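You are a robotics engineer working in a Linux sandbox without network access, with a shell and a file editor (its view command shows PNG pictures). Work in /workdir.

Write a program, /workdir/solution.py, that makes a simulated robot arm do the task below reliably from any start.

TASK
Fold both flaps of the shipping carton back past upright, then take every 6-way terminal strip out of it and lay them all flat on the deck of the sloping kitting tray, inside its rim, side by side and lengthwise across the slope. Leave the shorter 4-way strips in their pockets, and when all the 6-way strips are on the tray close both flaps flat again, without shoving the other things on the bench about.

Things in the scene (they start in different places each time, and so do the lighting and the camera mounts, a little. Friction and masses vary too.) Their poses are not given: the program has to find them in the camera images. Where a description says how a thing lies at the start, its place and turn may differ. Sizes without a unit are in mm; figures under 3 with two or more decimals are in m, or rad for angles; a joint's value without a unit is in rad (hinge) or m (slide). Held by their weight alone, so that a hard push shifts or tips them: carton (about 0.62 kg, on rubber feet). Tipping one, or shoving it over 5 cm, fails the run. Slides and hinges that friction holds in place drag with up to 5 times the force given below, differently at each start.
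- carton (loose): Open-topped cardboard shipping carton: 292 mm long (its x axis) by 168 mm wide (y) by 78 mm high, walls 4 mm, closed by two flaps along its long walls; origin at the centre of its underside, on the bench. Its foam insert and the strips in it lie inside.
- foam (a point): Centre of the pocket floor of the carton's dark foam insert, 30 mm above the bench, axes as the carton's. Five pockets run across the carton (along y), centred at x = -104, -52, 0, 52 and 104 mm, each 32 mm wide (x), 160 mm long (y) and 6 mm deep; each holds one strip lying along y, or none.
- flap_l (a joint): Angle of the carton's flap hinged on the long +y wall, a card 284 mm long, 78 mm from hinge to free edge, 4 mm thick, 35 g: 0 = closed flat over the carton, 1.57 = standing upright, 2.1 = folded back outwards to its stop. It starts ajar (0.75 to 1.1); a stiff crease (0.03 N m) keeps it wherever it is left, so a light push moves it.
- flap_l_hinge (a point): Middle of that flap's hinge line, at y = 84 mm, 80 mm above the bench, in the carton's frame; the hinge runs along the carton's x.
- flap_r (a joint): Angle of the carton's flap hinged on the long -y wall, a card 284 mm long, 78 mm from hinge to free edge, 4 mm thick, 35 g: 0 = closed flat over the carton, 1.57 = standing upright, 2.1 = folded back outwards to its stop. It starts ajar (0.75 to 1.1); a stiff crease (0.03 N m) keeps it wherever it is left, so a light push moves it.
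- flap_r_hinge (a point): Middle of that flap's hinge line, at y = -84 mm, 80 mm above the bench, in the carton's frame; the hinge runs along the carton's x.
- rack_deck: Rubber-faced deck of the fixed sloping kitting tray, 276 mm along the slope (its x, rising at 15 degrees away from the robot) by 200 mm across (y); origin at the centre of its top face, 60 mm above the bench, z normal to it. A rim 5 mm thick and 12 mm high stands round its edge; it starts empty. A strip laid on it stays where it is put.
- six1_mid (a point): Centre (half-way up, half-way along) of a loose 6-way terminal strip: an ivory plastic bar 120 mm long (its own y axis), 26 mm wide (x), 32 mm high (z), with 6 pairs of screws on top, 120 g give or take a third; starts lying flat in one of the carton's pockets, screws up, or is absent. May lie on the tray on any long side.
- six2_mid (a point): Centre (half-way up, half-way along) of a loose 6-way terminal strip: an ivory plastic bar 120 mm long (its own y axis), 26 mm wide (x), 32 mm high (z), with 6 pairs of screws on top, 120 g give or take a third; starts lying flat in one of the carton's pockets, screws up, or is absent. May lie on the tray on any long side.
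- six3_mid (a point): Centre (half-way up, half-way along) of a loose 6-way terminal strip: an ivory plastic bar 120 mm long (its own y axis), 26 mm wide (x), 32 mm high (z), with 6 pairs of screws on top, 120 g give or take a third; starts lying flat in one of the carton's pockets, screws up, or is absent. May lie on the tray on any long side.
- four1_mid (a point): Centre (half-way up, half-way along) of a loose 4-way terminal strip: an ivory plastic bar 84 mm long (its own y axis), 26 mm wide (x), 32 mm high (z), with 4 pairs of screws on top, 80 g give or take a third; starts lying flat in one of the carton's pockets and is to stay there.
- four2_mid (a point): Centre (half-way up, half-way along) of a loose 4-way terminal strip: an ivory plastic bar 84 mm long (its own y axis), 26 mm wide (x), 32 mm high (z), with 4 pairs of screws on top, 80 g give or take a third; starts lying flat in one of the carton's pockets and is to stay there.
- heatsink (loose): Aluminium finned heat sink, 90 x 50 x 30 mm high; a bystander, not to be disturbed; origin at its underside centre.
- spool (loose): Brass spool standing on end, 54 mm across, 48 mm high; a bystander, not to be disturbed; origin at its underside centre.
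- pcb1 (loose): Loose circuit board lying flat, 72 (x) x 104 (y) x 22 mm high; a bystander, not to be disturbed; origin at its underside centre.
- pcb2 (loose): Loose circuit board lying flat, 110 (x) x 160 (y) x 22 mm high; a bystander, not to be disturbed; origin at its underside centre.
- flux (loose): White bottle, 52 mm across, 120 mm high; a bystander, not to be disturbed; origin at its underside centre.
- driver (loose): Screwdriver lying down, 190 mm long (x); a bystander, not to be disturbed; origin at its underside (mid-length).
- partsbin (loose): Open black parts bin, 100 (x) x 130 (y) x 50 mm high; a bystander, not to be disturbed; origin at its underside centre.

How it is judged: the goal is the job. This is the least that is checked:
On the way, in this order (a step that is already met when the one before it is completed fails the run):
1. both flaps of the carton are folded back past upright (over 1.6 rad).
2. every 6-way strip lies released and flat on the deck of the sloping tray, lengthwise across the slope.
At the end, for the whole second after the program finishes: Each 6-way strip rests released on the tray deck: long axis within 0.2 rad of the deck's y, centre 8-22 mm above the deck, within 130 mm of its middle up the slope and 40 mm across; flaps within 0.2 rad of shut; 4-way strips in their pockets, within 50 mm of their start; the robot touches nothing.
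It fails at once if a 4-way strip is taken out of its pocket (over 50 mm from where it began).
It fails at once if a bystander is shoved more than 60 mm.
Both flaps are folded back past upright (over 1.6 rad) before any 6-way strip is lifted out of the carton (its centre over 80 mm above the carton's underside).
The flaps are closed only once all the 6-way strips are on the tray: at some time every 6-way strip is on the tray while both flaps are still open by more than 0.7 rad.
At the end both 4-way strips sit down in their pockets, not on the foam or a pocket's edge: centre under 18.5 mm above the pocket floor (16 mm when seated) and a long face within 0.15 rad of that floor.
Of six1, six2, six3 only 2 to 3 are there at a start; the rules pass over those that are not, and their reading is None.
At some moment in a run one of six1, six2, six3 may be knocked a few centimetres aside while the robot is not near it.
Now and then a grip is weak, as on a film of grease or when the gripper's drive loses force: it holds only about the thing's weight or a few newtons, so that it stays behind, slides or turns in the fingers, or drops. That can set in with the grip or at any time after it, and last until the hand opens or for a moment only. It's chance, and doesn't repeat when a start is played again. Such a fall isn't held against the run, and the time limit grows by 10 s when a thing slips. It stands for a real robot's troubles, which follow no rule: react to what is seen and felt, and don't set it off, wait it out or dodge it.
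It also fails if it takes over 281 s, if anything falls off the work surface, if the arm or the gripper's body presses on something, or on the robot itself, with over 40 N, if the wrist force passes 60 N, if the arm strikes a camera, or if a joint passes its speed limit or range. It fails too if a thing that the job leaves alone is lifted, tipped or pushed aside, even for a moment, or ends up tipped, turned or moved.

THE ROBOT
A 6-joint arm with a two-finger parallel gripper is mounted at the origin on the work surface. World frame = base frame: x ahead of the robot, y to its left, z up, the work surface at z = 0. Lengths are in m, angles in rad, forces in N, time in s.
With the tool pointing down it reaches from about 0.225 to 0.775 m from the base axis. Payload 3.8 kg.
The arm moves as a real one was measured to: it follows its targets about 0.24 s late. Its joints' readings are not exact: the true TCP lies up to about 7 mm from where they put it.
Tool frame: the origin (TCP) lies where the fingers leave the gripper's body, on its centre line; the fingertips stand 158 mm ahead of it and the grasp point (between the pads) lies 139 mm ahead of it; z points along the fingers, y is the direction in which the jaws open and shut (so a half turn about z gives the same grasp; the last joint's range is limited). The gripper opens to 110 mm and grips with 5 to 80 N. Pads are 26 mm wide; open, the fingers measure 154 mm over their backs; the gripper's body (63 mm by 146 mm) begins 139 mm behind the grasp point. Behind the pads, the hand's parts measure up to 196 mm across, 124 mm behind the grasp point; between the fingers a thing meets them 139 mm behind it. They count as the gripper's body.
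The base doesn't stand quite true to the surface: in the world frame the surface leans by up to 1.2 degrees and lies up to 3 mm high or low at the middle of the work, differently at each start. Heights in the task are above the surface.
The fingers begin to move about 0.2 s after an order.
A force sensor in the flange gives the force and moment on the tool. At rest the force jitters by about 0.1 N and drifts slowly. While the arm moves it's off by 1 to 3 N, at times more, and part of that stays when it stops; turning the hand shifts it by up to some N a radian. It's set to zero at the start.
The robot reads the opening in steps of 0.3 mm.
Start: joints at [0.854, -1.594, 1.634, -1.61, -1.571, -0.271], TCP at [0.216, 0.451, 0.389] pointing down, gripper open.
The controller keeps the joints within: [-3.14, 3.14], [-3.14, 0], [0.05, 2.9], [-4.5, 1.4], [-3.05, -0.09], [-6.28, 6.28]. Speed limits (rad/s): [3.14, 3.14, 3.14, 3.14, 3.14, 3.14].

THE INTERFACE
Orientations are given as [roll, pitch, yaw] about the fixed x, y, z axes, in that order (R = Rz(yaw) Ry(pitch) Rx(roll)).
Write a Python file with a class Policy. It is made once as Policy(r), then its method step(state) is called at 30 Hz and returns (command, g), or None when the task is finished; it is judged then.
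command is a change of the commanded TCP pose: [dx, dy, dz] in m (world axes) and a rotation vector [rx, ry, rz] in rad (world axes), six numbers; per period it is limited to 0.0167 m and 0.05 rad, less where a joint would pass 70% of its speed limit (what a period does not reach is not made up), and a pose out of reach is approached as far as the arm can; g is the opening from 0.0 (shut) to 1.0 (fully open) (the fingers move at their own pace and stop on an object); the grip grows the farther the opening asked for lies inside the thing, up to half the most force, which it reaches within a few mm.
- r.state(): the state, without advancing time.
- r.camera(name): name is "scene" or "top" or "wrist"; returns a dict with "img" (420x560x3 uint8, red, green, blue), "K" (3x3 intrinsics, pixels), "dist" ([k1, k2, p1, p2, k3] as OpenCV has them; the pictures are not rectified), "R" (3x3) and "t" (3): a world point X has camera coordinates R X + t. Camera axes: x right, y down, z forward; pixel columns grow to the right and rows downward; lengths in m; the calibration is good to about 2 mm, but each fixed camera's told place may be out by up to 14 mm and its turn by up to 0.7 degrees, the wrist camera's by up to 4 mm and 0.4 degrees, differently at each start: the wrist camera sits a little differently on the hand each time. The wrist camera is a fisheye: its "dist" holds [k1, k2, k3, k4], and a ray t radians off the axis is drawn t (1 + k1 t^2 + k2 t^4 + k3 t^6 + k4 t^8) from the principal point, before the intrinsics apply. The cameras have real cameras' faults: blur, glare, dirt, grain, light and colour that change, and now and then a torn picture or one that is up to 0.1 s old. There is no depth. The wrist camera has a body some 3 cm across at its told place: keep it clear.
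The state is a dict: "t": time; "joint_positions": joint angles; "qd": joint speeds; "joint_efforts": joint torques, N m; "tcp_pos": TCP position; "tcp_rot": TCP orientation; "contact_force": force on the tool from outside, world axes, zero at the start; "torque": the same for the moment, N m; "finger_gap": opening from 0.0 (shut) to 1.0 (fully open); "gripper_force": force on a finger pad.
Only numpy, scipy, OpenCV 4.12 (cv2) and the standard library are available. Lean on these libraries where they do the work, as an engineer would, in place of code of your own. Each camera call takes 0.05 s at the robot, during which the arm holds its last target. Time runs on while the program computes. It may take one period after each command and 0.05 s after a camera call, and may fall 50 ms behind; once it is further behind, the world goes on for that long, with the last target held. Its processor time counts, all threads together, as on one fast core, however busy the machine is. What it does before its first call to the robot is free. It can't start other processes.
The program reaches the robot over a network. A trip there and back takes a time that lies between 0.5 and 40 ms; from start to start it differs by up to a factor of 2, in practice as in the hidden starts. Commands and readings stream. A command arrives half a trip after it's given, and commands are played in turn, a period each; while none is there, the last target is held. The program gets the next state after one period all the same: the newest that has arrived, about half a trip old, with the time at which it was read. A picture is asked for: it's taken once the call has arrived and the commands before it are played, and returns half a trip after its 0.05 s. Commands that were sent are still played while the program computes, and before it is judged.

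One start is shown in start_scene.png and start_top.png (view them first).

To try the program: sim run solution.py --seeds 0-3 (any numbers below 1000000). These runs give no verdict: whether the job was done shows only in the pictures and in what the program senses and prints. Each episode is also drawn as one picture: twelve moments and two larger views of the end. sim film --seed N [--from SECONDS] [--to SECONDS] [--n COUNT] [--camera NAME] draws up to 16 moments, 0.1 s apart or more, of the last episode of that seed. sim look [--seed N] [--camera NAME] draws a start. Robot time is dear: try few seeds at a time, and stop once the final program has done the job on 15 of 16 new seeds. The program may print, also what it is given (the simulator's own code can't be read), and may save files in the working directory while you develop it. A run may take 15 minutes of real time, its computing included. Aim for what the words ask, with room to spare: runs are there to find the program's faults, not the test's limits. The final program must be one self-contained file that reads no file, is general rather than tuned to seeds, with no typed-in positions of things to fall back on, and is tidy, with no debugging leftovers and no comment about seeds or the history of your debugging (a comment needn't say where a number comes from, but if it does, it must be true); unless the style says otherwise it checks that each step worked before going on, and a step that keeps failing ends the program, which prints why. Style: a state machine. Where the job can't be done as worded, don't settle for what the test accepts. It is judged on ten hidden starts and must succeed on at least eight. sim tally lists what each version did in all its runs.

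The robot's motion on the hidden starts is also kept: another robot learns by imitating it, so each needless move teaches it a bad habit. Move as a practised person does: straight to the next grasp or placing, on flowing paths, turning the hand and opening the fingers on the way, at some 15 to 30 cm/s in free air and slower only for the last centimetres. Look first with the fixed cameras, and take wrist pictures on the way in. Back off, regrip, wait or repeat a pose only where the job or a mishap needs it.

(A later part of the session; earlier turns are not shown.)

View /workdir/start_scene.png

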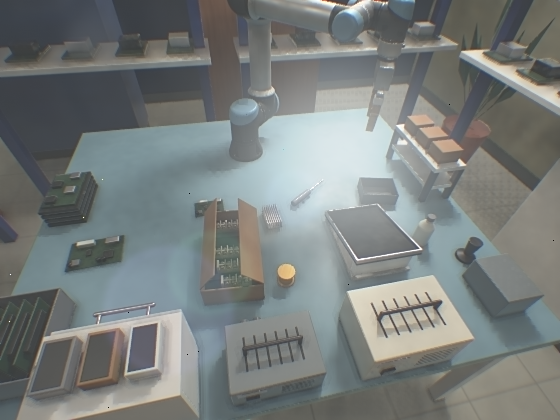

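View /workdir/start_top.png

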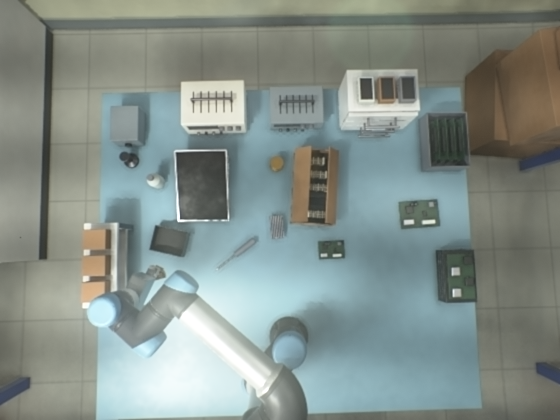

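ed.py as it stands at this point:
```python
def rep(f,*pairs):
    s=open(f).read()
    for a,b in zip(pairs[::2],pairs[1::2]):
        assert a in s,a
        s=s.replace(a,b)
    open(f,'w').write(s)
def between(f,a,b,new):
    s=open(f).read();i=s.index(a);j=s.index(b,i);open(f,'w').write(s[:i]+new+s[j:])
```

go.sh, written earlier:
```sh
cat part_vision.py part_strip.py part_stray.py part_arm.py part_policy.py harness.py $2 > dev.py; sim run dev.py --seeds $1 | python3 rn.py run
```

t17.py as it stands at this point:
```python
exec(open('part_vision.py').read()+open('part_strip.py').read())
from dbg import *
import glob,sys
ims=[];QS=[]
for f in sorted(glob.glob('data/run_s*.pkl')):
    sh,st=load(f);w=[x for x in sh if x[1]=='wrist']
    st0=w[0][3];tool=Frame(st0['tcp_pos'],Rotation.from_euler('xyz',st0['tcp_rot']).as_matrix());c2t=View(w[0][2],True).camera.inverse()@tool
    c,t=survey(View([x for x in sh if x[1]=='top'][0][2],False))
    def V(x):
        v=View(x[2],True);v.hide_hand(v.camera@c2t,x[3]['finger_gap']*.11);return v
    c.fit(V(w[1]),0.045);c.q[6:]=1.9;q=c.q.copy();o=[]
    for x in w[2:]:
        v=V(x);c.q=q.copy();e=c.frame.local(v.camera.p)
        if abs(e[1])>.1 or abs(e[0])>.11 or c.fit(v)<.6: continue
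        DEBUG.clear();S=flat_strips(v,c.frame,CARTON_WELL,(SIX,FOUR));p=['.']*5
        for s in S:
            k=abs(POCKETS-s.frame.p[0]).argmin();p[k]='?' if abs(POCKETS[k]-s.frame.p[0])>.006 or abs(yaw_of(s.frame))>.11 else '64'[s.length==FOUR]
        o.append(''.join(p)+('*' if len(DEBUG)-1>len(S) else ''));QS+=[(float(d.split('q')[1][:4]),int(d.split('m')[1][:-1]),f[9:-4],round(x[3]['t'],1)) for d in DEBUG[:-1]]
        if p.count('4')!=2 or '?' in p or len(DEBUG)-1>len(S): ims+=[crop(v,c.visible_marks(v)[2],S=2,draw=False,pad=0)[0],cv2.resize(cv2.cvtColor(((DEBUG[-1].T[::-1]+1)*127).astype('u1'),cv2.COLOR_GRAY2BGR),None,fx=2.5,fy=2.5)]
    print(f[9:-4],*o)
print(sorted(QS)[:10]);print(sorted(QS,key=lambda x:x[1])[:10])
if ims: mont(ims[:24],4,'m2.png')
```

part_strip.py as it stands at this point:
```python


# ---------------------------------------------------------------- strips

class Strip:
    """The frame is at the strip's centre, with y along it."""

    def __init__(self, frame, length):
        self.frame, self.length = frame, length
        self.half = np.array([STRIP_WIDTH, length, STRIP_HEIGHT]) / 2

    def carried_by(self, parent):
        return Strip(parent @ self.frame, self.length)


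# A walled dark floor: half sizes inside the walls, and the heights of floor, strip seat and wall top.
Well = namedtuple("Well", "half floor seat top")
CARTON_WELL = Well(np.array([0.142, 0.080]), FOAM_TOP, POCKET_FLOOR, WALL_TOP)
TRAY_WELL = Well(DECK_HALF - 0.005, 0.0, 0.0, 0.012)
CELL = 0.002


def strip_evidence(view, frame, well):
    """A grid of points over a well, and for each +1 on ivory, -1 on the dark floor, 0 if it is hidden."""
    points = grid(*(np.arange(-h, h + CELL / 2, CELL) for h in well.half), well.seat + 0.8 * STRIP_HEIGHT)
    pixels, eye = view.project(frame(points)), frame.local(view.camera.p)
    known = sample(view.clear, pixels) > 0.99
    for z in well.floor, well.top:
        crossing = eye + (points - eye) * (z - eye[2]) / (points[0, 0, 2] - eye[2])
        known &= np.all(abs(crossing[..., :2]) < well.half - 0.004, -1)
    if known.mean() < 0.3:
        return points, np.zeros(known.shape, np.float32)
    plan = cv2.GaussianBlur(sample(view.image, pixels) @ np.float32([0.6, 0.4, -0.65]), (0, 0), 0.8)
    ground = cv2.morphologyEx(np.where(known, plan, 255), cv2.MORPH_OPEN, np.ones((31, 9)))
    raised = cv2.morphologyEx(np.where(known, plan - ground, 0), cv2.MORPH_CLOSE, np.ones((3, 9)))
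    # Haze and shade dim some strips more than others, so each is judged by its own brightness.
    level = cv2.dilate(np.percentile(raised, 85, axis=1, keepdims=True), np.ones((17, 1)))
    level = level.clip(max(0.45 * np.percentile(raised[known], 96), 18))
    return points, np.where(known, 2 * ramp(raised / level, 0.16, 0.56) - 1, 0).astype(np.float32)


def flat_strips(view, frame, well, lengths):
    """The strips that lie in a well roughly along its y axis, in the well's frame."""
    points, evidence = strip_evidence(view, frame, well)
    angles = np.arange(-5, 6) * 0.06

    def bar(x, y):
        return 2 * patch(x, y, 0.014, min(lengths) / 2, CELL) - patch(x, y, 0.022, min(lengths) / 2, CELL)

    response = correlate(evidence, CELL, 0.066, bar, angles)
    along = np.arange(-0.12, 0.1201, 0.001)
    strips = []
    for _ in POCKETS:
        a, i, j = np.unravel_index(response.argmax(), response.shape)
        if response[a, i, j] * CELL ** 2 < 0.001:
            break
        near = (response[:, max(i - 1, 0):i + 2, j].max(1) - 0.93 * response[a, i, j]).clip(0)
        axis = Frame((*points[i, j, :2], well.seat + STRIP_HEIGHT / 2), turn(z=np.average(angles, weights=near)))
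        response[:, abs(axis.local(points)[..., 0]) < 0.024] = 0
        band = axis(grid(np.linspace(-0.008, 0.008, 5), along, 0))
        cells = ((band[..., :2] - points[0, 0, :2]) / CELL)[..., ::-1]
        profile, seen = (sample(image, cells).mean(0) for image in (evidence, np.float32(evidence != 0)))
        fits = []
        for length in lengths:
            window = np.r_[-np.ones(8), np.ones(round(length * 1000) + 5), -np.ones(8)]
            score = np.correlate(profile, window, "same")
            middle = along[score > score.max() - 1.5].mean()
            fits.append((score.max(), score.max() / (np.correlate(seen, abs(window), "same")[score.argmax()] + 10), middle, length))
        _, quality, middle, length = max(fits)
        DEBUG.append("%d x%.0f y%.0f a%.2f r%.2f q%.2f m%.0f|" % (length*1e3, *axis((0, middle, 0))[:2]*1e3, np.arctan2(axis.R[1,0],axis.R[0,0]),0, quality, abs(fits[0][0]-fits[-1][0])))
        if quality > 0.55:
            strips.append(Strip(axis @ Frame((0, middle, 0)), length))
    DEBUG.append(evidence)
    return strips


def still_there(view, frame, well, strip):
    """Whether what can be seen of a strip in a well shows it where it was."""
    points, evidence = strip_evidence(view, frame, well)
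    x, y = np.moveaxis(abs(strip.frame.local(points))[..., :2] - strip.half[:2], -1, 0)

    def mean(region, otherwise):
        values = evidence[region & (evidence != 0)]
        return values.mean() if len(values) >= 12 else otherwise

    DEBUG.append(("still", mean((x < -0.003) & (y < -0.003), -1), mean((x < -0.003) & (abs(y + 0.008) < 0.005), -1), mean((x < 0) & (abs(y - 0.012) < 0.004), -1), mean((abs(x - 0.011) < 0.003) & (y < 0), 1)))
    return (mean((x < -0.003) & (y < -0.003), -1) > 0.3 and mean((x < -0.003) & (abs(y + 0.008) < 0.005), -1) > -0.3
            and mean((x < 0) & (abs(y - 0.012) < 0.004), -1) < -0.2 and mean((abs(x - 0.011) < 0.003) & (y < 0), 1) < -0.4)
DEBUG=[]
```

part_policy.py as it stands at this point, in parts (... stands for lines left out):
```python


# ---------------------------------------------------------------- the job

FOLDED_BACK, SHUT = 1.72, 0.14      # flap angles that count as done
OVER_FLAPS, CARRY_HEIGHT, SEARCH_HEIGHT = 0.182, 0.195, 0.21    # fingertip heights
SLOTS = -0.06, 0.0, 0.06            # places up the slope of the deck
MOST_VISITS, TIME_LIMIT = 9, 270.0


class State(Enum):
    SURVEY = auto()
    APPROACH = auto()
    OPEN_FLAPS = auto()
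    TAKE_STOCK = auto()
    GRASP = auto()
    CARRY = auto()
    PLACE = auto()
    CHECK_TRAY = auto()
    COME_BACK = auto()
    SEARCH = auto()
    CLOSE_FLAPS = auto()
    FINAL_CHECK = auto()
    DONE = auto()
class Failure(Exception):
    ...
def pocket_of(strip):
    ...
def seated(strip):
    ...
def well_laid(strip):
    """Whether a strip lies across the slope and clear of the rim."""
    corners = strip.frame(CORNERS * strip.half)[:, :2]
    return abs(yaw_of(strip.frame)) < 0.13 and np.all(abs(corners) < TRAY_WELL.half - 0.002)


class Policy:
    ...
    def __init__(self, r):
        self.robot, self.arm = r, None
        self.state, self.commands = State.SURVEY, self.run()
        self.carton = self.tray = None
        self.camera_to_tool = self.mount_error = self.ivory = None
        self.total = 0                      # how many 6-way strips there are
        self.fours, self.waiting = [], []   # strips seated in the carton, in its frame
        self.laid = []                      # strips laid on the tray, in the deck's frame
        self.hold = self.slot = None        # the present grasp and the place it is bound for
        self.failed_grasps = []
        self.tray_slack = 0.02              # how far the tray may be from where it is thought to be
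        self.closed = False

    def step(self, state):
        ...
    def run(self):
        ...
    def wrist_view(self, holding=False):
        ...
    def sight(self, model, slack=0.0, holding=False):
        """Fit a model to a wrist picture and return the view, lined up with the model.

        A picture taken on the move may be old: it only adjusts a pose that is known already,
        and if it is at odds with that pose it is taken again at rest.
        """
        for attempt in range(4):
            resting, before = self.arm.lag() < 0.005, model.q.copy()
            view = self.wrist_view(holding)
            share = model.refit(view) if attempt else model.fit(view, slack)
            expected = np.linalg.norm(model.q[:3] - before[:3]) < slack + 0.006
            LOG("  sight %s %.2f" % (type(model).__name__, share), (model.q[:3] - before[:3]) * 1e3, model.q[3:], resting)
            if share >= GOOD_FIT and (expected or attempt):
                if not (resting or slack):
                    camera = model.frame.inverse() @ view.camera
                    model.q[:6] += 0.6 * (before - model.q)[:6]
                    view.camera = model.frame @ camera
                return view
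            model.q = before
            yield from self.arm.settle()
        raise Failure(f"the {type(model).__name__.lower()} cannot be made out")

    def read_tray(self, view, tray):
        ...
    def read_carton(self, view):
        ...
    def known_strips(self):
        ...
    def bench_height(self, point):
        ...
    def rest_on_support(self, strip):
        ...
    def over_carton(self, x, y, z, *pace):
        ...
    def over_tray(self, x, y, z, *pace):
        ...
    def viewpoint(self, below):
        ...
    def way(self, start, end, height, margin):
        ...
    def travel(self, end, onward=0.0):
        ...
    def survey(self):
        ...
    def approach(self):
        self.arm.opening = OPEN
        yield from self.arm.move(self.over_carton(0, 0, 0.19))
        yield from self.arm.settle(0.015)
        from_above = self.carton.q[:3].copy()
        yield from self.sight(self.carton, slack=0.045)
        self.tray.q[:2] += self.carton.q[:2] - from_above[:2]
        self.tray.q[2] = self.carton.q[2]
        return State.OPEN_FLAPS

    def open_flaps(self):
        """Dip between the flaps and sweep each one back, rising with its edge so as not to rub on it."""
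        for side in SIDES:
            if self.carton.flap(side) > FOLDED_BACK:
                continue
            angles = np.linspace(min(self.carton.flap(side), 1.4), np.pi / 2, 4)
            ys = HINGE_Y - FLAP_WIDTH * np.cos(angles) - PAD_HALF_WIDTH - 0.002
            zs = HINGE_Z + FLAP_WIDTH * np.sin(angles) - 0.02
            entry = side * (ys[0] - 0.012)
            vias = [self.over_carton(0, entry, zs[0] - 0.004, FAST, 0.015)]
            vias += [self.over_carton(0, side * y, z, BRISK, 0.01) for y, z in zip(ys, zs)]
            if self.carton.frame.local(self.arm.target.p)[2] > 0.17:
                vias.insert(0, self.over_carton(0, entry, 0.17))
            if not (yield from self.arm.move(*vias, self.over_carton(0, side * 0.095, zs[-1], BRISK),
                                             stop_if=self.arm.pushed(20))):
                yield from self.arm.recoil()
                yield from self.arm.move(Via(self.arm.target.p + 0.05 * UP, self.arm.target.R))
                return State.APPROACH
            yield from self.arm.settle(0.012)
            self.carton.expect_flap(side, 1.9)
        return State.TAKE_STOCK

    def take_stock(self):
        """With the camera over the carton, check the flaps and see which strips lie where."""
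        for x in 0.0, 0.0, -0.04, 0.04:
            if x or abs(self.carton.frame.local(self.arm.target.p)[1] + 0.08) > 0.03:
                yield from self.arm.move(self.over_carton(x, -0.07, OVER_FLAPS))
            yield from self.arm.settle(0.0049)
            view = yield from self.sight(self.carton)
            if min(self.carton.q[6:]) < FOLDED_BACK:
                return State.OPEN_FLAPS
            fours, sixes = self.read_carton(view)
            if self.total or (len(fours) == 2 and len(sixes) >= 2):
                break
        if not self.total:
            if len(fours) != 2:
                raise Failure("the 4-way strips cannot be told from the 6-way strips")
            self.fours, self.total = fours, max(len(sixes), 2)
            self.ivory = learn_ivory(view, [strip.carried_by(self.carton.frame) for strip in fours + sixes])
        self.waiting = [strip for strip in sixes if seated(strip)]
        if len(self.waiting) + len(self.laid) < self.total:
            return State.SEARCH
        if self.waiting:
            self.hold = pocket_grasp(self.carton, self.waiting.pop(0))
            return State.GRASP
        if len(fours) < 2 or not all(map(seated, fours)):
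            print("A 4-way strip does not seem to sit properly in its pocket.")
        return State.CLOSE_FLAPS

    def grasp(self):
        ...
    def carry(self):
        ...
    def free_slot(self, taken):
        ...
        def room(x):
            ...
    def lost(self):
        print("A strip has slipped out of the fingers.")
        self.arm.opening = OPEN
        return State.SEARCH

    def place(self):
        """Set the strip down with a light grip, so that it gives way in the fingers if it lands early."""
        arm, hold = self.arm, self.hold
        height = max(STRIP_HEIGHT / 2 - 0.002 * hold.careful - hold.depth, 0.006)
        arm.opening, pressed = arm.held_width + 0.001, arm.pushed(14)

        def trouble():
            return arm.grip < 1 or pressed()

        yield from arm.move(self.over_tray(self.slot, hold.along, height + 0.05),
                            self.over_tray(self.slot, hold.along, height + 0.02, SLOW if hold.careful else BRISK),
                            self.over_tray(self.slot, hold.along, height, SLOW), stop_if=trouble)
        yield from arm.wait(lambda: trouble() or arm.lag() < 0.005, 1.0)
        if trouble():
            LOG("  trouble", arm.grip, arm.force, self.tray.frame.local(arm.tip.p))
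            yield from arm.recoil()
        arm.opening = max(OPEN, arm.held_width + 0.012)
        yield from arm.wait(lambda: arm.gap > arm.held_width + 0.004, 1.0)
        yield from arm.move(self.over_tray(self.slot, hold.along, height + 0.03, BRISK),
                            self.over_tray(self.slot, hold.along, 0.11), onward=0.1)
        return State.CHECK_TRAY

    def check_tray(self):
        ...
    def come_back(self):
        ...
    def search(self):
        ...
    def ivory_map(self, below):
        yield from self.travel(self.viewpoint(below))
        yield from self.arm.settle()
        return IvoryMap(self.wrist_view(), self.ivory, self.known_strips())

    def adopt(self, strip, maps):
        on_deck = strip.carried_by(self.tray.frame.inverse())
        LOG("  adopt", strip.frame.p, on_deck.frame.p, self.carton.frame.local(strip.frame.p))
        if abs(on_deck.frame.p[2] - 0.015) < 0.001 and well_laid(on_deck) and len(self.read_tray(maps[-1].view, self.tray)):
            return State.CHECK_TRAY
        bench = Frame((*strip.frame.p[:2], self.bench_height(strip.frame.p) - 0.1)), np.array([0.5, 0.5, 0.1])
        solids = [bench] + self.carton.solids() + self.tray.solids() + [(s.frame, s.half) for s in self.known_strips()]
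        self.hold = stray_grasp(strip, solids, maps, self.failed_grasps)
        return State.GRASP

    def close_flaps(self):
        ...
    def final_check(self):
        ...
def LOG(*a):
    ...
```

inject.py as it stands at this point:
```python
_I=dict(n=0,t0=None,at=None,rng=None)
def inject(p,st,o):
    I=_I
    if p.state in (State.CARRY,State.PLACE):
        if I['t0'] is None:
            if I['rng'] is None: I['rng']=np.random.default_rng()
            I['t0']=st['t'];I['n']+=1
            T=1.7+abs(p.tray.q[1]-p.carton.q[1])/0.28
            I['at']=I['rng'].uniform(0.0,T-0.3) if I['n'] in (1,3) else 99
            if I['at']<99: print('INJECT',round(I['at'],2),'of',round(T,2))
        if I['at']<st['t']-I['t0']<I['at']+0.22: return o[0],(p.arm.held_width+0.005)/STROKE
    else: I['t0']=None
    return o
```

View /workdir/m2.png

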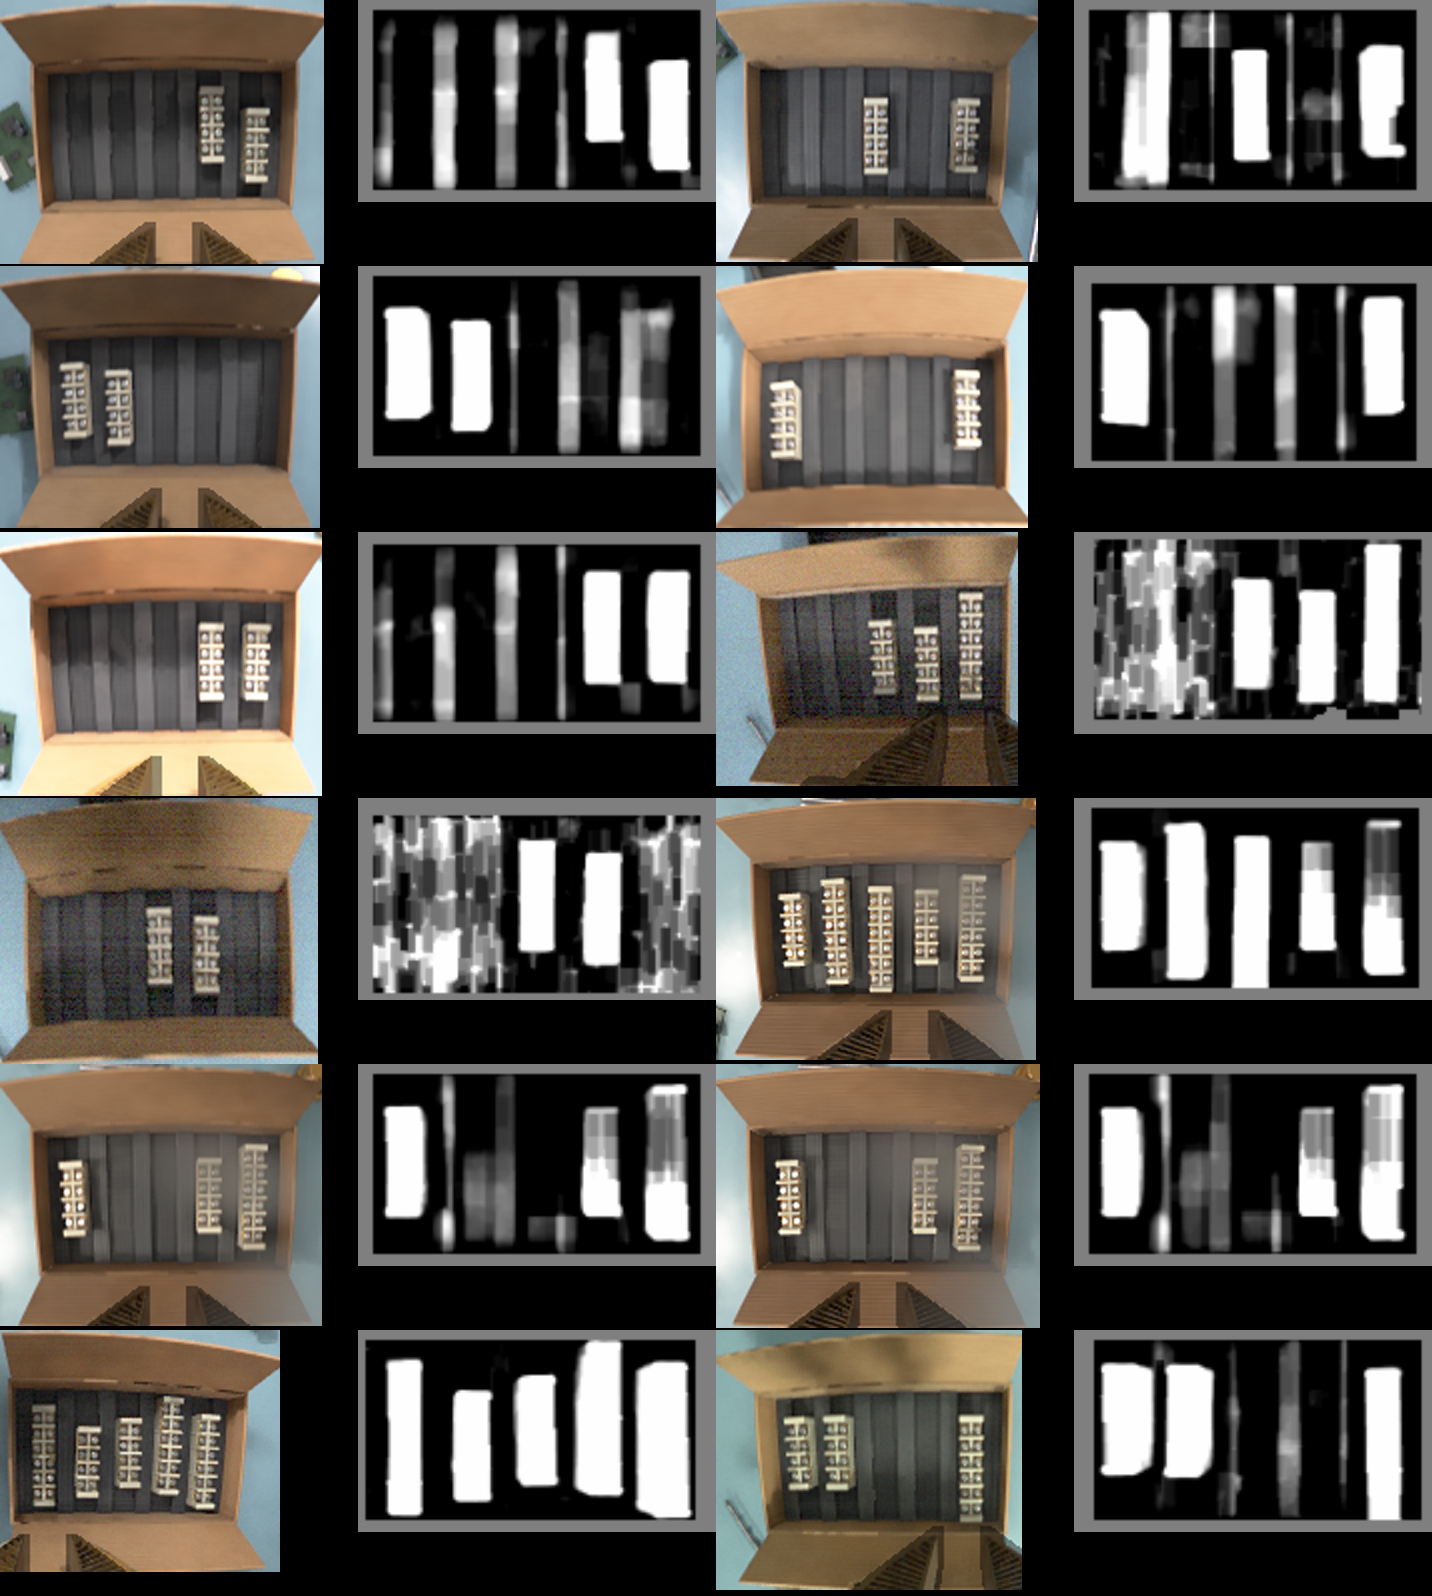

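```bash
cd /workdir; python3 - <<'E'
from ed import *
f='part_strip.py'
between(f,"    plan = cv2.Gauss","\n\ndef flat_strips",'''    plan, span = sample(view.image, pixels), np.ones((3, 9))

    # Ivory is brighter and warmer than the floor beside it...
    bright = cv2.GaussianBlur(plan @ np.float32([0.6, 0.4, -0.65]), (0, 0), 0.8)
    bright -= cv2.morphologyEx(np.where(known, bright, 255), cv2.MORPH_OPEN, np.ones((31, 9)))
    bright = cv2.morphologyEx(np.where(known, bright, 0), cv2.MORPH_CLOSE, span)
    share = ramp(bright / max(np.percentile(bright[known], 96), 20), 0.13, 0.53)

    # ...and where haze or shade dims it, its ribs still show.
    grey = cv2.blur(plan.mean(2), (1, 5))
    ribs = cv2.morphologyEx(np.where(known, grey, 255), cv2.MORPH_TOPHAT, span[:1])
    ribs = cv2.erode(cv2.morphologyEx(np.where(known, ribs, 0), cv2.MORPH_CLOSE, np.ones((1, 13))), span[:, :1])
    noise, level = np.percentile(ribs[known], (30, 94))
    share = np.maximum(share, ramp((ribs - 2 * noise) / max(level, 40), 0.1, 0.3))
    return points, np.where(known, 2 * share - 1 + 1e-6, 0).astype(np.float32)
''')
E
python3 t17.py
```

View /workdir/m2.png

```text
s1 .6464 ..4.4
s12 64664 .4..4
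s13 66644 ...44
s14 66644 ...44
s15 66464 .6464 ..464 ..4.4
s16 644.6 .44..
s17 46466 4.466 4.4.6 4.4..
s18 46466 4.466 4.4..
s19 4664. 4..4.
s2 64466 64466 .4466 .4466 .44.6
s20 6.464 ..4.4
s21 66.44 .6.44 ...44
s22 44666 44...
s23 46664 4.664 4.664 4...4
s24 6.644 ...44
s3 64.46 .4.4.
s30 6.446 ..446 ..44.
s31 46646 46646 46646 46646 4.646 4..46 4..46 4..4. 4..4.
s32 46646 4.646
s33 64466 6446? 64466 .4466 .4466 .44.6 .44..
s34 446.6 ?4..6 44...
s35 4.646 4..4.
s4 66644 .6644 ..644 ...44
s5 4.466 4.4.6 4.4..
s6 6464. 6464. .464. .464. .46..
[(0.67, 28, 's6', 6.5), (0.8, 3, 's23', 27.6), (0.8, 17, 's6', 15.5), (0.81, 35, 's2', 6.0), (0.82, 2, 's4', 28.8), (0.83, 14, 's35', 22.2), (0.83, 16, 's15', 28.1), (0.83, 35, 's2', 16.3), (0.83, 37, 's31', 7.8), (0.83, 40, 's31', 34.0)]
[(0.82, 2, 's4', 28.8), (0.8, 3, 's23', 27.6), (0.87, 6, 's31', 27.5), (0.86, 8, 's30', 11.9), (0.85, 8, 's34', 18.4), (0.89, 10, 's23', 12.7), (0.87, 12, 's34', 18.4), (0.83, 14, 's35', 22.2), (0.84, 15, 's23', 12.3), (0.83, 16, 's15', 28.1)]
```

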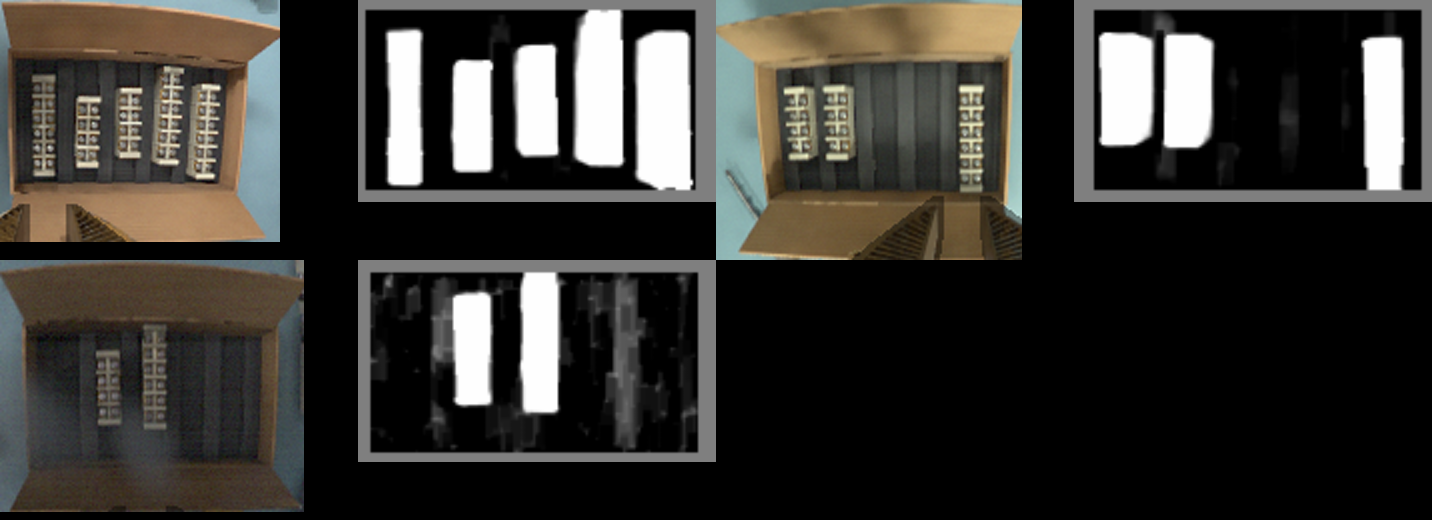

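```bash
cd /workdir; python3 - <<'E'
from ed import *
f='part_policy.py'
rep(f,"            if share >= GOOD_FIT and (expected or attempt):","            if (expected or attempt) if share >= GOOD_FIT else (expected and attempt and share > 0.2):",
"MOST_VISITS, TIME_LIMIT = 9,","MOST_VISITS, TIME_LIMIT = 12,",
"TRAY_WELL.half - 0.002)","TRAY_WELL.half - (0.006, 0.0))",
'''        self.arm.opening = OPEN
        return State.SEARCH
''','''        self.arm.opening = OPEN
        over_pockets = np.all(abs(self.carton.frame.local(self.arm.tip.p)[:2]) < (0.13, 0.03))
        return State.TAKE_STOCK if over_pockets else State.SEARCH
''',
'''        arm, hold = self.arm, self.hold
''','''        arm, hold = self.arm, self.hold
        if arm.gap < EMPTY_GAP:
            return self.lost()
''',
'''        if abs(on_deck.frame.p[2] - 0.015) < 0.001 and well_laid(on_deck) and len(self.read_tray(maps[-1].view, self.tray)):
            return State.CHECK_TRAY
''','''        self.recount = not self.recount and abs(on_deck.frame.p[2] - 0.015) < 0.001 and well_laid(on_deck)
        if self.recount:
            return State.CHECK_TRAY
''',"        self.closed = False\n","        self.recount = False                # a stray strip seemed well laid, so the tray was counted again\n        self.closed = False\n",
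'''        self.waiting = [strip for strip in sixes if seated(strip)]
''','''        self.waiting = [strip for strip in sixes if seated(strip)]
        self.total = min(max(self.total, len(sixes) + len(self.laid)), 3)
''',
'''        return IvoryMap(self.wrist_view(), self.ivory, self.known_strips())''','''        view = self.wrist_view()
        for side in SIDES:      # a white label on the carton's long wall would pass for a strip
            if side * self.carton.frame.local(view.camera.p)[1] > 0.14:
                view.hide(self.carton.frame(CORNERS * (0.09, 0, 0.025) + (0, side * HINGE_Y, 0.045)))
        return IvoryMap(view, self.ivory, self.known_strips())''',
'''            zs = HINGE_Z + FLAP_WIDTH * np.sin(angles) - 0.02
''','''            zs = HINGE_Z + FLAP_WIDTH * np.sin(angles) - (0.026, 0.021, 0.020, 0.020)
''',
"[self.over_carton(0, side * y, z, BRISK, 0.01) for y, z in zip(ys, zs)]","[self.over_carton(0, side * y, z, v, 0.01) for y, z, v in zip(ys, zs, (0.1, 0.1, BRISK, BRISK))]",
"self.arm.pushed(20)","self.arm.pushed(28)",
"yield from self.arm.move(self.over_carton(x, -0.07, OVER_FLAPS))","yield from self.travel(self.over_carton(x, -0.07, OVER_FLAPS))")
rep('inject.py',"I['rng'].uniform(0.0,T-0.3)","I['rng'].uniform(0.0,T-1.1)")
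E
bash go.sh 40,41,42,43,44,45,46,47 inject.py
```

```text

seed 40: ran (88.33 s, 0.89 s of it whil{'wrist_N': 26.75, 'joint_speed': 0.34}
    SU0.0 AP0.0 OPfla3.1 TAsto6.2 GR6.3 CA8.1 [INJECT 0.2 of 2.82] [A strip has slipped out of the fingers.] TAsto8.8 GR9.9 CA11.7 <T 1.00 6> PL13.6 CHtra15.5 CObac15.5 GR16.8 CA18.4 [INJECT 1.28 of 2.83] [A strip has slipped out of the fingers.] SE20.2 [0.48814684] [stray [ 0.588 -0.003  1.927] [ 0.573 -0.015  0.033] 0.14838974405547414 0.524732896624997] [adopt [ 0.573 -0.015  0.033] [-0.046 -0.193 -0.019] [-0.037  0.123  0.028]] [('grasp', (0.006355847681259663), (2.24193419916467), (0.04, (-0.024), 0.006, True), ([ 0.   , -0.024, -0.006]), (-0.19866933079506122))] GR23.3 [short 0.07265557027165769] SE26.4 [0.4423646] [stray [ 0.598 -0.123 -0.115] [ 0.599 -0.123  0.045] 0.01685255372292103 0.4894625205056935] [adopt [ 0.599 -0.123  0.054] [-0.01  -0.3   -0.007] [-0.     0.019  0.049]] [('grasp', (0.004984050310803427), (8.24), (0.048, (0.0), 0.006, True), ([-0.   , -0.   , -0.006]), (-3.628005463871294e-19))] GR31.2 CA35.0 PL37.0 [trouble 11.277458220720291 [-15.952  -1.742  19.427] [ 0.    -0.     0.013]] CHtra39.1 SE40.0 [0.90841705] [stray [ 0.57  -0.002  1.613] [0.572 0.001 0.031] 0.06310301348073738 0.34216452223021404] [0.7767107] [stray [ 0.614  0.206 -0.115] [0.617 0.203 0.075] 0.018156798330339237 0.471798293708657] [adopt [0.617 0.203 0.075] [-0.002  0.027  0.015] [-0.017  0.344  0.072]] CHtra45.7 SE46.5 [0.91048396] [stray [ 0.573 -0.003  1.613] [0.572 0.001 0.028] 0.06502074400670287 0.33465569524416083] [0.7598349] [stray [ 0.617  0.205 -0.115] [0.616 0.202 0.073] 0.02585575239085348 0.4672271265568981] [adopt [0.616 0.202 0.075] [-0.002  0.027  0.015] [-0.018  0.343  0.073]] [('grasp', (0.008999999999999994), (8.24), (0.048, (0.0), 0.006, True), ([ 0.   , -0.   , -0.006]), (-4.332978791243414e-17))] GR52.2 CA55.8 PL56.6 CHtra58.7 CObac58.7 <C 0.04 10> <C 0.90 21> GR60.4 CA62.0 PL63.8 CHtra65.6 CObac65.6 TAsto67.3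 [A 4-way strip does not seem to sit properly in its pocket.] CLfla68.0 FIche73.1 <C 0.90 6> CHtra74.5 SE74.9 [0.8480773] [stray [0.573 0.    1.613] [ 0.57  -0.004  0.02 ] -0.10044386236224132 0.7950706215157067] [adopt [ 0.57  -0.004  0.019] [-0.051 -0.182 -0.031] [-0.04   0.112  0.013]] [('grasp', (0.0031525800381261076), (6.920949491315043), (0.048, (-0.012), -0.002, True), ([-0.   , -0.012,  0.002]), (-0.3894183423086505))] GR77.8 CA82.8 PL85.4 [trouble 0.4063061345368624 [-1.507 -0.454 -0.555] [ 0.    -0.012  0.042]] CHtra87.0 [Done: 3 six-way strips lie on the tray and the carton is closed.]
seed 41: ran (87.57 s, 2.16 s of it whil{'wrist_N': 19.1, 'joint_speed': 0.28}
    SU0.0 AP0.0 OPfla2.0 TAsto5.1 GR5.2 CA7.0 [INJECT 0.4 of 3.2] [A strip has slipped out of the fingers.] TAsto7.9 SE8.3 [0.81073177] [stray [0.434 0.237 0.042] [0.433 0.235 0.058] -0.09505383678763442 0.8176690041291254] [adopt [0.433 0.235 0.055] [-0.036  0.417 -0.001] [-0.121  0.005  0.049]] [('grasp', (0.006711926519473622), (6.44), (0.058, (0.0), 0.006, True), ([-0.   , -0.   , -0.006]), (-4.149903622417695e-18))] GR11.3 CA14.9 [A strip has slipped out of the fingers.] TAsto16.0 <C 1.00 19> <C 1.00 19> SE17.1 [0.7387568] [stray [0.459 0.225 0.042] [0.463 0.223 0.068] -0.06407887903548211 0.6229454834245485] [adopt [0.463 0.223 0.068] [-0.004  0.404  0.004] [-0.076  0.003  0.065]] [('grasp', (0.003582415162857837), (9.2), (0.048, (0.0), -0.002, True), ([ 0.   , -0.   ,  0.002]), (-2.818291289844141e-19))] GR20.1 [weak 0.013884886877828054 0.0] SE24.5 [0.72433513] [stray [0.464 0.222 0.042] [0.463 0.224 0.067] -0.0629535051153893 0.6272550521452326] [adopt [0.463 0.224 0.067] [-0.004  0.406  0.003] [-0.076  0.005  0.063]] [('grasp', (0.0030170583226775197), (9.36), (0.048, (-0.012), -0.002, True), ([-0.   , -0.012,  0.002]), (1.0757447800258157e-18))] GR27.8 [weak 0.013884886877828054 0.0] SE32.2 [0.7066387] [stray [0.461 0.223 0.042] [0.463 0.223 0.065] -0.10607783192852717 0.6093573354887826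] [adopt [0.463 0.223 0.065] [-0.005  0.405  0.001] [-0.076  0.004  0.061]] [('grasp', (0.0038149940302461514), (10.16), (0.048, (0.011999999999999997), -0.002, True), ([0.   , 0.012, 0.002]), (0.19866933079506122))] GR35.5 [weak 0.013884886877828054 6.852150217895314e-05] SE40.0 [0.47360083] [stray [0.473 0.223 0.042] [0.475 0.224 0.064] -0.079944991898485 0.4958704342368559] [adopt [0.475 0.224 0.053] [ 0.003  0.405 -0.014] [-0.064  0.003  0.049]] [('grasp', (0.006232693519635879), (8.440000000000001), (0.058, (0.0), 0.006, True), ([-0.   ,  0.   , -0.006]), (-1.581734157980496e-18))] GR43.2 [short 0.02033119313919304] SE45.9 [0.5084269] [stray [0.472 0.223 0.042] [0.476 0.224 0.06 ] -0.0656442371474169 0.4773204564141884] [adopt [0.476 0.224 0.053] [ 0.005  0.406 -0.014] [-0.063  0.004  0.049]] [('grasp', (0.006999999999999992), (8.600000000000001), (0.058, (-0.012), 0.006, True), ([-0.   , -0.012, -0.006]), (1.7189730335163556e-18))] GR49.2 [short 0.02032397691523284] SE51.9 [0.4827405] [stray [0.474 0.223 0.042] [0.476 0.224 0.063] -0.04255911899564992 0.4913996948171317] [adopt [0.476 0.224 0.053] [ 0.005  0.405 -0.014] [-0.063  0.003  0.049]] [('grasp', (0.0069794017921353405), (8.600000000000001), (0.058, (0.011999999999999997), 0.006, True), ([-0.   ,  0.012, -0.006]), (-5.517219208889778e-20))] GR55.2 [short 0.020257286367054667] SE57.9 [0.47931826] [stray [0.473 0.219 0.042] [0.476 0.224 0.062] -0.0708136595625469 0.5020004786691642] [adopt [0.476 0.224 0.053] [ 0.005  0.405 -0.014] [-0.063  0.004  0.049]] [('grasp', (0.0036628721193273806), (8.88), (0.048, (0.023999999999999994), 0.006, True), ([ 0.   ,  0.024, -0.006]), (2.109297728240462e-19))] GR61.2 [short 0.020256400385891576] SE64.0 [0.45722142] [stray [0.472 0.223 0.042] [0.476 0.225 0.06 ] -0.08006155164324694 0.47315120864576016] [adopt [0.476 0.224 0.053] [ 0.005  0.406 -0.014] [-0.063  0.004  0.049]] [('grasp', (0.006492035104409951), (9.080000000000002), (0.058, (-0.024), 0.006, True), ([-0.   ,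 -0.024, -0.006]), (8.569032552993973e-19))] GR67.3 [short 0.020353733223528403] SE69.9 [0.4541907] [stray [0.475 0.223 0.042] [0.476 0.224 0.062] -0.06173723828342995 0.4750263009858449] [adopt [0.476 0.224 0.053] [ 0.005  0.405 -0.014] [-0.063  0.004  0.049]] [('grasp', (0.007859416818702428), (9.4), (0.058, (0.0), -0.002, True), ([0.   , 0.   , 0.002]), (3.279016762864907e-18))] GR73.2 [short 0.012489659510613937] SE76.3 [0.51822954] [stray [0.474 0.223 0.042] [0.476 0.225 0.061] -0.06245537721780516 0.44776905818350027] [adopt [0.476 0.225 0.053] [ 0.005  0.406 -0.014] [-0.063  0.004  0.049]] [('grasp', (0.007230504239149801), (9.56), (0.058, (-0.012), -0.002, True), ([-0.   , -0.012,  0.002]), (1.2593108106636113e-18))] GR79.6 [short 0.012142262647055433] SE82.7 [0.47239098] [stray [0.474 0.224 0.042] [0.476 0.224 0.062] -0.08444475198708092 0.4732558660709937] [adopt [0.476 0.224 0.053] [ 0.005  0.405 -0.014] [-0.063  0.004  0.049]] [Stopped in GRASP: it has been tried too often or for too long.]
seed 42: stopped at 9.93 s: the force at{'wrist_N': 63.39, 'joint_speed': 0.27}
    SU0.0 AP0.0 OPfla2.4 TAsto5.4 GR5.6 CA7.4 [INJECT 0.37 of 2.86] [A strip has slipped out of the fingers.] TAsto8.3 GR8.6 [short 0.021425574140794598] SE9.9
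seed 43: ran (87.45 s, 1.59 s of it whil{'wrist_N': 24.45, 'joint_speed': 0.47}
    SU0.0 AP0.0 OPfla2.1 TAsto5.1 GR5.2 CA7.1 [INJECT 0.27 of 2.84] [A strip has slipped out of the fingers.] TAsto7.8 GR8.8 CA10.7 <T 1.00 5> PL12.6 CHtra14.4 CObac14.4 GR15.7 CA17.2 [INJECT 1.5 of 2.84] PL19.2 [trouble 0.0 [-0.731  1.88  -1.541] [-0.01   0.046  0.109]] CHtra20.5 SE21.4 [0.7123708] [stray [ 0.496 -0.072 -0.115] [ 0.506 -0.105  0.07 ] -0.01088582736337274 0.43948727103901547] [adopt [ 0.508 -0.105  0.06 ] [-0.09   0.033  0.015] [-0.058 -0.275  0.051]] [('grasp', (0.001803573758814906), (11.879999999999997), (0.058, (-0.036), 0.006, True), ([ 0.01 , -0.036, -0.006]), (9.928239688855858e-17))] GR24.8 [short 0.025100233793169325] SE27.0 [0.6792384] [stray [ 0.501 -0.093  0.042] [ 0.505 -0.105  0.068] 0.004242552927595859 0.44901693742206344] [adopt [ 0.507 -0.106  0.059] [-0.091  0.033  0.015] [-0.059 -0.275  0.051]] [('grasp', (0.0009159535806911277), (12.839999999999998), (0.058, (-0.036), -0.002, True), ([ 0.01 , -0.036,  0.002]), (7.803089173044054e-17))] GR30.2 [short 0.016132788102422198] SE32.9 [0.65035105] [stray [ 0.502 -0.092  0.042] [ 0.506 -0.105  0.069] -0.008522003178115906 0.45454929372301706] [adopt [ 0.508 -0.105  0.06 ] [-0.09   0.033  0.015] [-0.058 -0.275  0.051]] [('grasp', (1.0082379517628928e-05), (11.079999999999998), (0.058, (-0.024), 0.006, True), ([ 0.01 , -0.024, -0.006]), (5.303908996185884e-17))] GR36.1 [short 0.02513251131032793] SE38.4 [0.6851805] [stray [ 0.5   -0.092  0.042] [ 0.505 -0.105  0.066] -0.006122784501532186 0.4519924689770855] [adopt [ 0.507 -0.105  0.059] [-0.092  0.034  0.015] [-0.06  -0.274  0.051]] [('grasp', (0.0016383544639009956), (13.390326711673675), (0.04, (0.036), -0.002, True), ([-0.   ,  0.036,  0.002]), (0.3894183423086508))] GR41.5 [short 0.009537369181925652] [weak 0.014516018099547513 22.040043594533927] SE45.9 [0.6368304] [stray [ 0.498 -0.102  0.042] [ 0.501 -0.107  0.075] -0.0019403009172968228 0.46054139220472545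] [adopt [ 0.501 -0.107  0.075] [-0.092  0.031  0.032] [-0.065 -0.277  0.067]] [('grasp', (0.0022838821139603855), (7.657343845367431), (0.04, (0.036), -0.002, True), ([0.   , 0.036, 0.002]), (3.6317363568688874e-20))] GR49.3 [weak 0.013884886877828054 0.0] SE53.7 [0.62372524] [stray [ 0.492 -0.104  0.042] [ 0.499 -0.11   0.069] -0.002176063086643716 0.4210690111352558] [adopt [ 0.502 -0.11   0.058] [-0.096  0.028  0.015] [-0.066 -0.279  0.05 ]] [('grasp', (0.002346177674174532), (9.51125), (0.04, (0.036), -0.002, True), ([-0.   ,  0.036,  0.002]), (2.7033523541806787e-17))] GR56.9 [short 0.009723418689256986] [weak 0.013884886877828054 0.13297771598445252] SE61.3 [0.62492836] [stray [ 0.493 -0.095  0.042] [ 0.499 -0.11   0.075] -0.08297040199599269 0.4035379926328779] [adopt [ 0.499 -0.11   0.075] [-0.095  0.028  0.032] [-0.068 -0.279  0.066]] [('grasp', (0.004283872924155012), (7.441934294532101), (0.04, (0.036), 0.006, True), ([ 0.   ,  0.036, -0.006]), (0.19866933079506124))] GR64.5 [weak 0.013884886877828054 0.933276206960727] SE68.9 [0.63578445] [stray [ 0.496 -0.107  0.042] [ 0.498 -0.11   0.07 ] -0.12965309211223414 0.4072221063871393] [adopt [ 0.498 -0.11   0.07 ] [-0.096  0.028  0.028] [-0.069 -0.279  0.062]] [('grasp', (0.004676421757847842), (8.779740774173675), (0.04, (0.023999999999999994), 0.006, True), ([-0.   ,  0.024, -0.006]), (0.3894183423086505))] GR72.1 [short 0.015104694284294338] SE75.2 [0.58501995] [stray [ 0.495 -0.107  0.042] [ 0.499 -0.11   0.072] -0.07014826615396665 0.4194882035940925] [adopt [ 0.499 -0.11   0.072] [-0.095  0.028  0.03 ] [-0.068 -0.28   0.064]] [('grasp', (0.004238873158339349), (8.707773342132569), (0.058, (0.023999999999999994), -0.002, True), ([0.   , 0.024, 0.002]), (0.3894183423086505))] GR78.3 [weak 0.013884886877828054 1.686489309722674] SE82.8 [0.5821791] [stray [ 0.493 -0.095 -0.115] [ 0.497 -0.107  0.077] -0.3374227232801172 0.385589461803227] [adopt [ 0.497 -0.107  0.077] [-0.096  0.031  0.034] [-0.069 -0.276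  0.069]] [Stopped in GRASP: it has been tried too often or for too long.]
seed 44: stopped at 35.09 s: the force a{'wrist_N': 60.5, 'joint_speed': 0.38}
    SU0.0 AP0.0 OPfla2.2 TAsto5.1 GR5.2 CA7.0 [INJECT 0.97 of 3.22] [A strip has slipped out of the fingers.] SE8.4 [0.9265018] [stray [ 0.421 -0.144  1.927] [ 0.418 -0.146  0.032] -0.009121876806466703 0.8119320121646684] [adopt [ 0.418 -0.146  0.032] [-0.083  0.144 -0.009] [-0.125 -0.267  0.028]] [('grasp', (0.006242377431221001), (0.4), (0.048, (-0.012), 0.006, True), ([-0.   , -0.012, -0.006]), (-3.0268317455595577e-19))] GR11.1 CA16.1 <T 0.97 8> PL18.6 [trouble 8.330173229333013 [-14.744   3.737  13.121] [-0.06  -0.012  0.019]] CHtra20.5 CObac20.5 GR22.3 CA23.8 [INJECT 1.42 of 3.23] [A strip has slipped out of the fingers.] SE25.7 [0.90444785] [stray [ 0.535 -0.14  -0.272] [ 0.534 -0.143  0.034] -0.05961286427920702 0.7927908935303222] [adopt [ 0.534 -0.143  0.034] [ 0.034  0.155 -0.044] [-0.009 -0.277  0.028]] [('grasp', (0.02090358176703634), (0.24), (0.048, (0.0), 0.006, True), ([-0.   , -0.   , -0.006]), (-3.380939665074747e-19))] GR28.8 CA32.6 PL33.9 [trouble 26.691361907869577 [-23.003  14.515  39.291] [0.   0.   0.02]]
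seed 45: ran (42.25 s, 0.21 s of it whil{'wrist_N': 18.8, 'joint_speed': 0.29}
    SU0.0 AP0.0 OPfla2.0 TAsto5.0 GR5.1 CA7.0 [INJECT 1.37 of 2.79] [A strip has slipped out of the fingers.] SE8.8 [0.8378807] [stray [ 0.33  -0.1    0.357] [ 0.327 -0.101  0.02 ] -0.05793958260557643 0.7258068151740444] [adopt [ 0.327 -0.101  0.021] [-0.18   0.027  0.001] [-0.185 -0.272  0.014]] [('grasp', (0.006775829651383069), (0.8799999999999997), (0.048, (0.023999999999999994), 0.006, True), ([-0.   ,  0.024, -0.006]), (0.0))] GR11.7 CA15.6 PL16.8 CHtra18.9 CObac18.9 GR20.1 CA21.6 [INJECT 0.34 of 2.8] [A strip has slipped out of the fingers.] TAsto22.5 GR23.2 CA25.0 PL26.9 CHtra28.7 CObac28.7 <C 0.62 3> GR30.1 CA31.6 PL33.5 CHtra35.3 <T 0.75 1> CObac35.3 CLfla36.2 FIche40.8 [Done: 3 six-way strips lie on the tray and the carton is closed.]
seed 46: ran (45.63 s, 0.25 s of it whil{'wrist_N': 6.13, 'joint_speed': 0.32}
    SU0.0 AP0.0 OPfla1.9 TAsto4.8 GR4.9 CA6.6 [INJECT 0.93 of 3.09] [A strip has slipped out of the fingers.] SE8.0 [0.7172969] [stray [0.43  0.165 1.77 ] [0.434 0.156 0.063] 0.0638034556353911 0.760958483280494] [adopt [0.434 0.155 0.052] [-0.136  0.35   0.024] [-0.043 -0.051  0.049]] [('grasp', (0.00216127803333943), (10.241934199164671), (0.04, (-0.024), 0.006, True), ([ 0.   , -0.024, -0.006]), (-0.19866933079506124))] GR11.1 CA16.0 <T 1.00 6> PL18.5 CHtra20.6 CObac20.6 GR22.3 CA23.8 [INJECT 0.28 of 3.11] [A strip has slipped out of the fingers.] TAsto24.6 GR25.4 CA27.1 PL29.2 CHtra31.1 CObac31.1 GR32.7 CA34.2 PL36.4 CHtra38.2 CObac38.2 CLfla39.4 FIche44.2 [Done: 3 six-way strips lie on the tray and the carton is closed.]
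seed 47: ran (45.09 s, 0.35 s of it whil{'wrist_N': 27.05, 'joint_speed': 0.27}
    SU0.0 AP0.0 OPfla2.1 TAsto5.0 <C 0.92 5> GR5.1 CA6.9 [INJECT 2.04 of 3.76] [A strip has slipped out of the fingers.] SE9.4 [0.8594656] [stray [ 0.4   -0.158  0.2  ] [ 0.401 -0.156  0.015] -0.10959365752341974 0.757052164397458] [adopt [ 0.401 -0.156  0.016] [-0.061  0.188 -0.03 ] [-0.134 -0.41   0.013]] [('grasp', (0.008999999999999994), (1.6934765624999997), (0.048, (0.023999999999999994), 0.006, True), ([-0.   ,  0.024, -0.006]), (0.0))] GR12.6 CA16.4 <T 1.00 8> PL17.8 CHtra19.9 CObac19.9 GR22.2 CA23.7 [INJECT 0.56 of 3.74] [A strip has slipped out of the fingers.] SE24.8 [0.91401577] [stray [ 0.627  0.227 -0.115] [0.626 0.222 0.058] -0.09279653139684443 0.811380903894473] [adopt [0.626 0.222 0.05 ] [ 0.212  0.534 -0.071] [ 0.053 -0.012  0.049]] [('grasp', (0.004777397568933852), (8.24), (0.048, (0.0), 0.006, True), ([ 0.   ,  0.   , -0.006]), (6.212458511706128e-19))] GR27.9 CA31.6 PL34.6 CHtra36.7 <T 1.00 6> CObac37.1 CLfla39.0 FIche43.6 [Done: 2 six-way strips lie on the tray and the carton is closed.]
40 [[8.2, 'CARRY', 9], [11.8, 'CARRY', 8], [14.8, 'PLACE', 8], [25.9, 'GRASP', 28], [38.2, 'PLACE', 28], [58.0, 'PLACE', 11], [64.9, 'PLACE', 15], [82.6, 'GRASP', 12], [86.1, 'PLACE', 9]]
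41 [[14.9, 'GRASP', 15], [15.2, 'CARRY', 22], [45.9, 'GRASP', 18], [51.8, 'GRASP', 19], [57.9, 'GRASP', 18], [63.9, 'GRASP', 17], [69.9, 'GRASP', 19], [76.3, 'GRASP', 16], [82.7, 'GRASP', 21]]
42 [[4.9, 'OPEN_FLAPS', 10], [7.5, 'CARRY', 8], [9.8, 'GRASP', 73]]
43 [[27.0, 'GRASP', 23], [32.9, 'GRASP', 17], [38.3, 'GRASP', 23], [44.8, 'GRASP', 28], [52.7, 'GRASP', 15], [60.2, 'GRASP', 15], [68.8, 'GRASP', 12], [75.1, 'GRASP', 22], [81.8, 'GRASP', 16], [82.7, 'GRASP', 22]]
44 [[7.0, 'CARRY', 9], [13.5, 'GRASP', 8], [16.1, 'GRASP', 10], [19.6, 'PLACE', 23], [33.1, 'CARRY', 17], [34.9, 'PLACE', 65]]
45 [[7.0, 'CARRY', 11], [15.6, 'CARRY', 13], [15.9, 'CARRY', 13], [18.1, 'PLACE', 23], [21.7, 'CARRY', 10], [25.1, 'CARRY', 9]]
46 [[16.0, 'CARRY', 8]]
47 [[35.9, 'PLACE', 27]]
```

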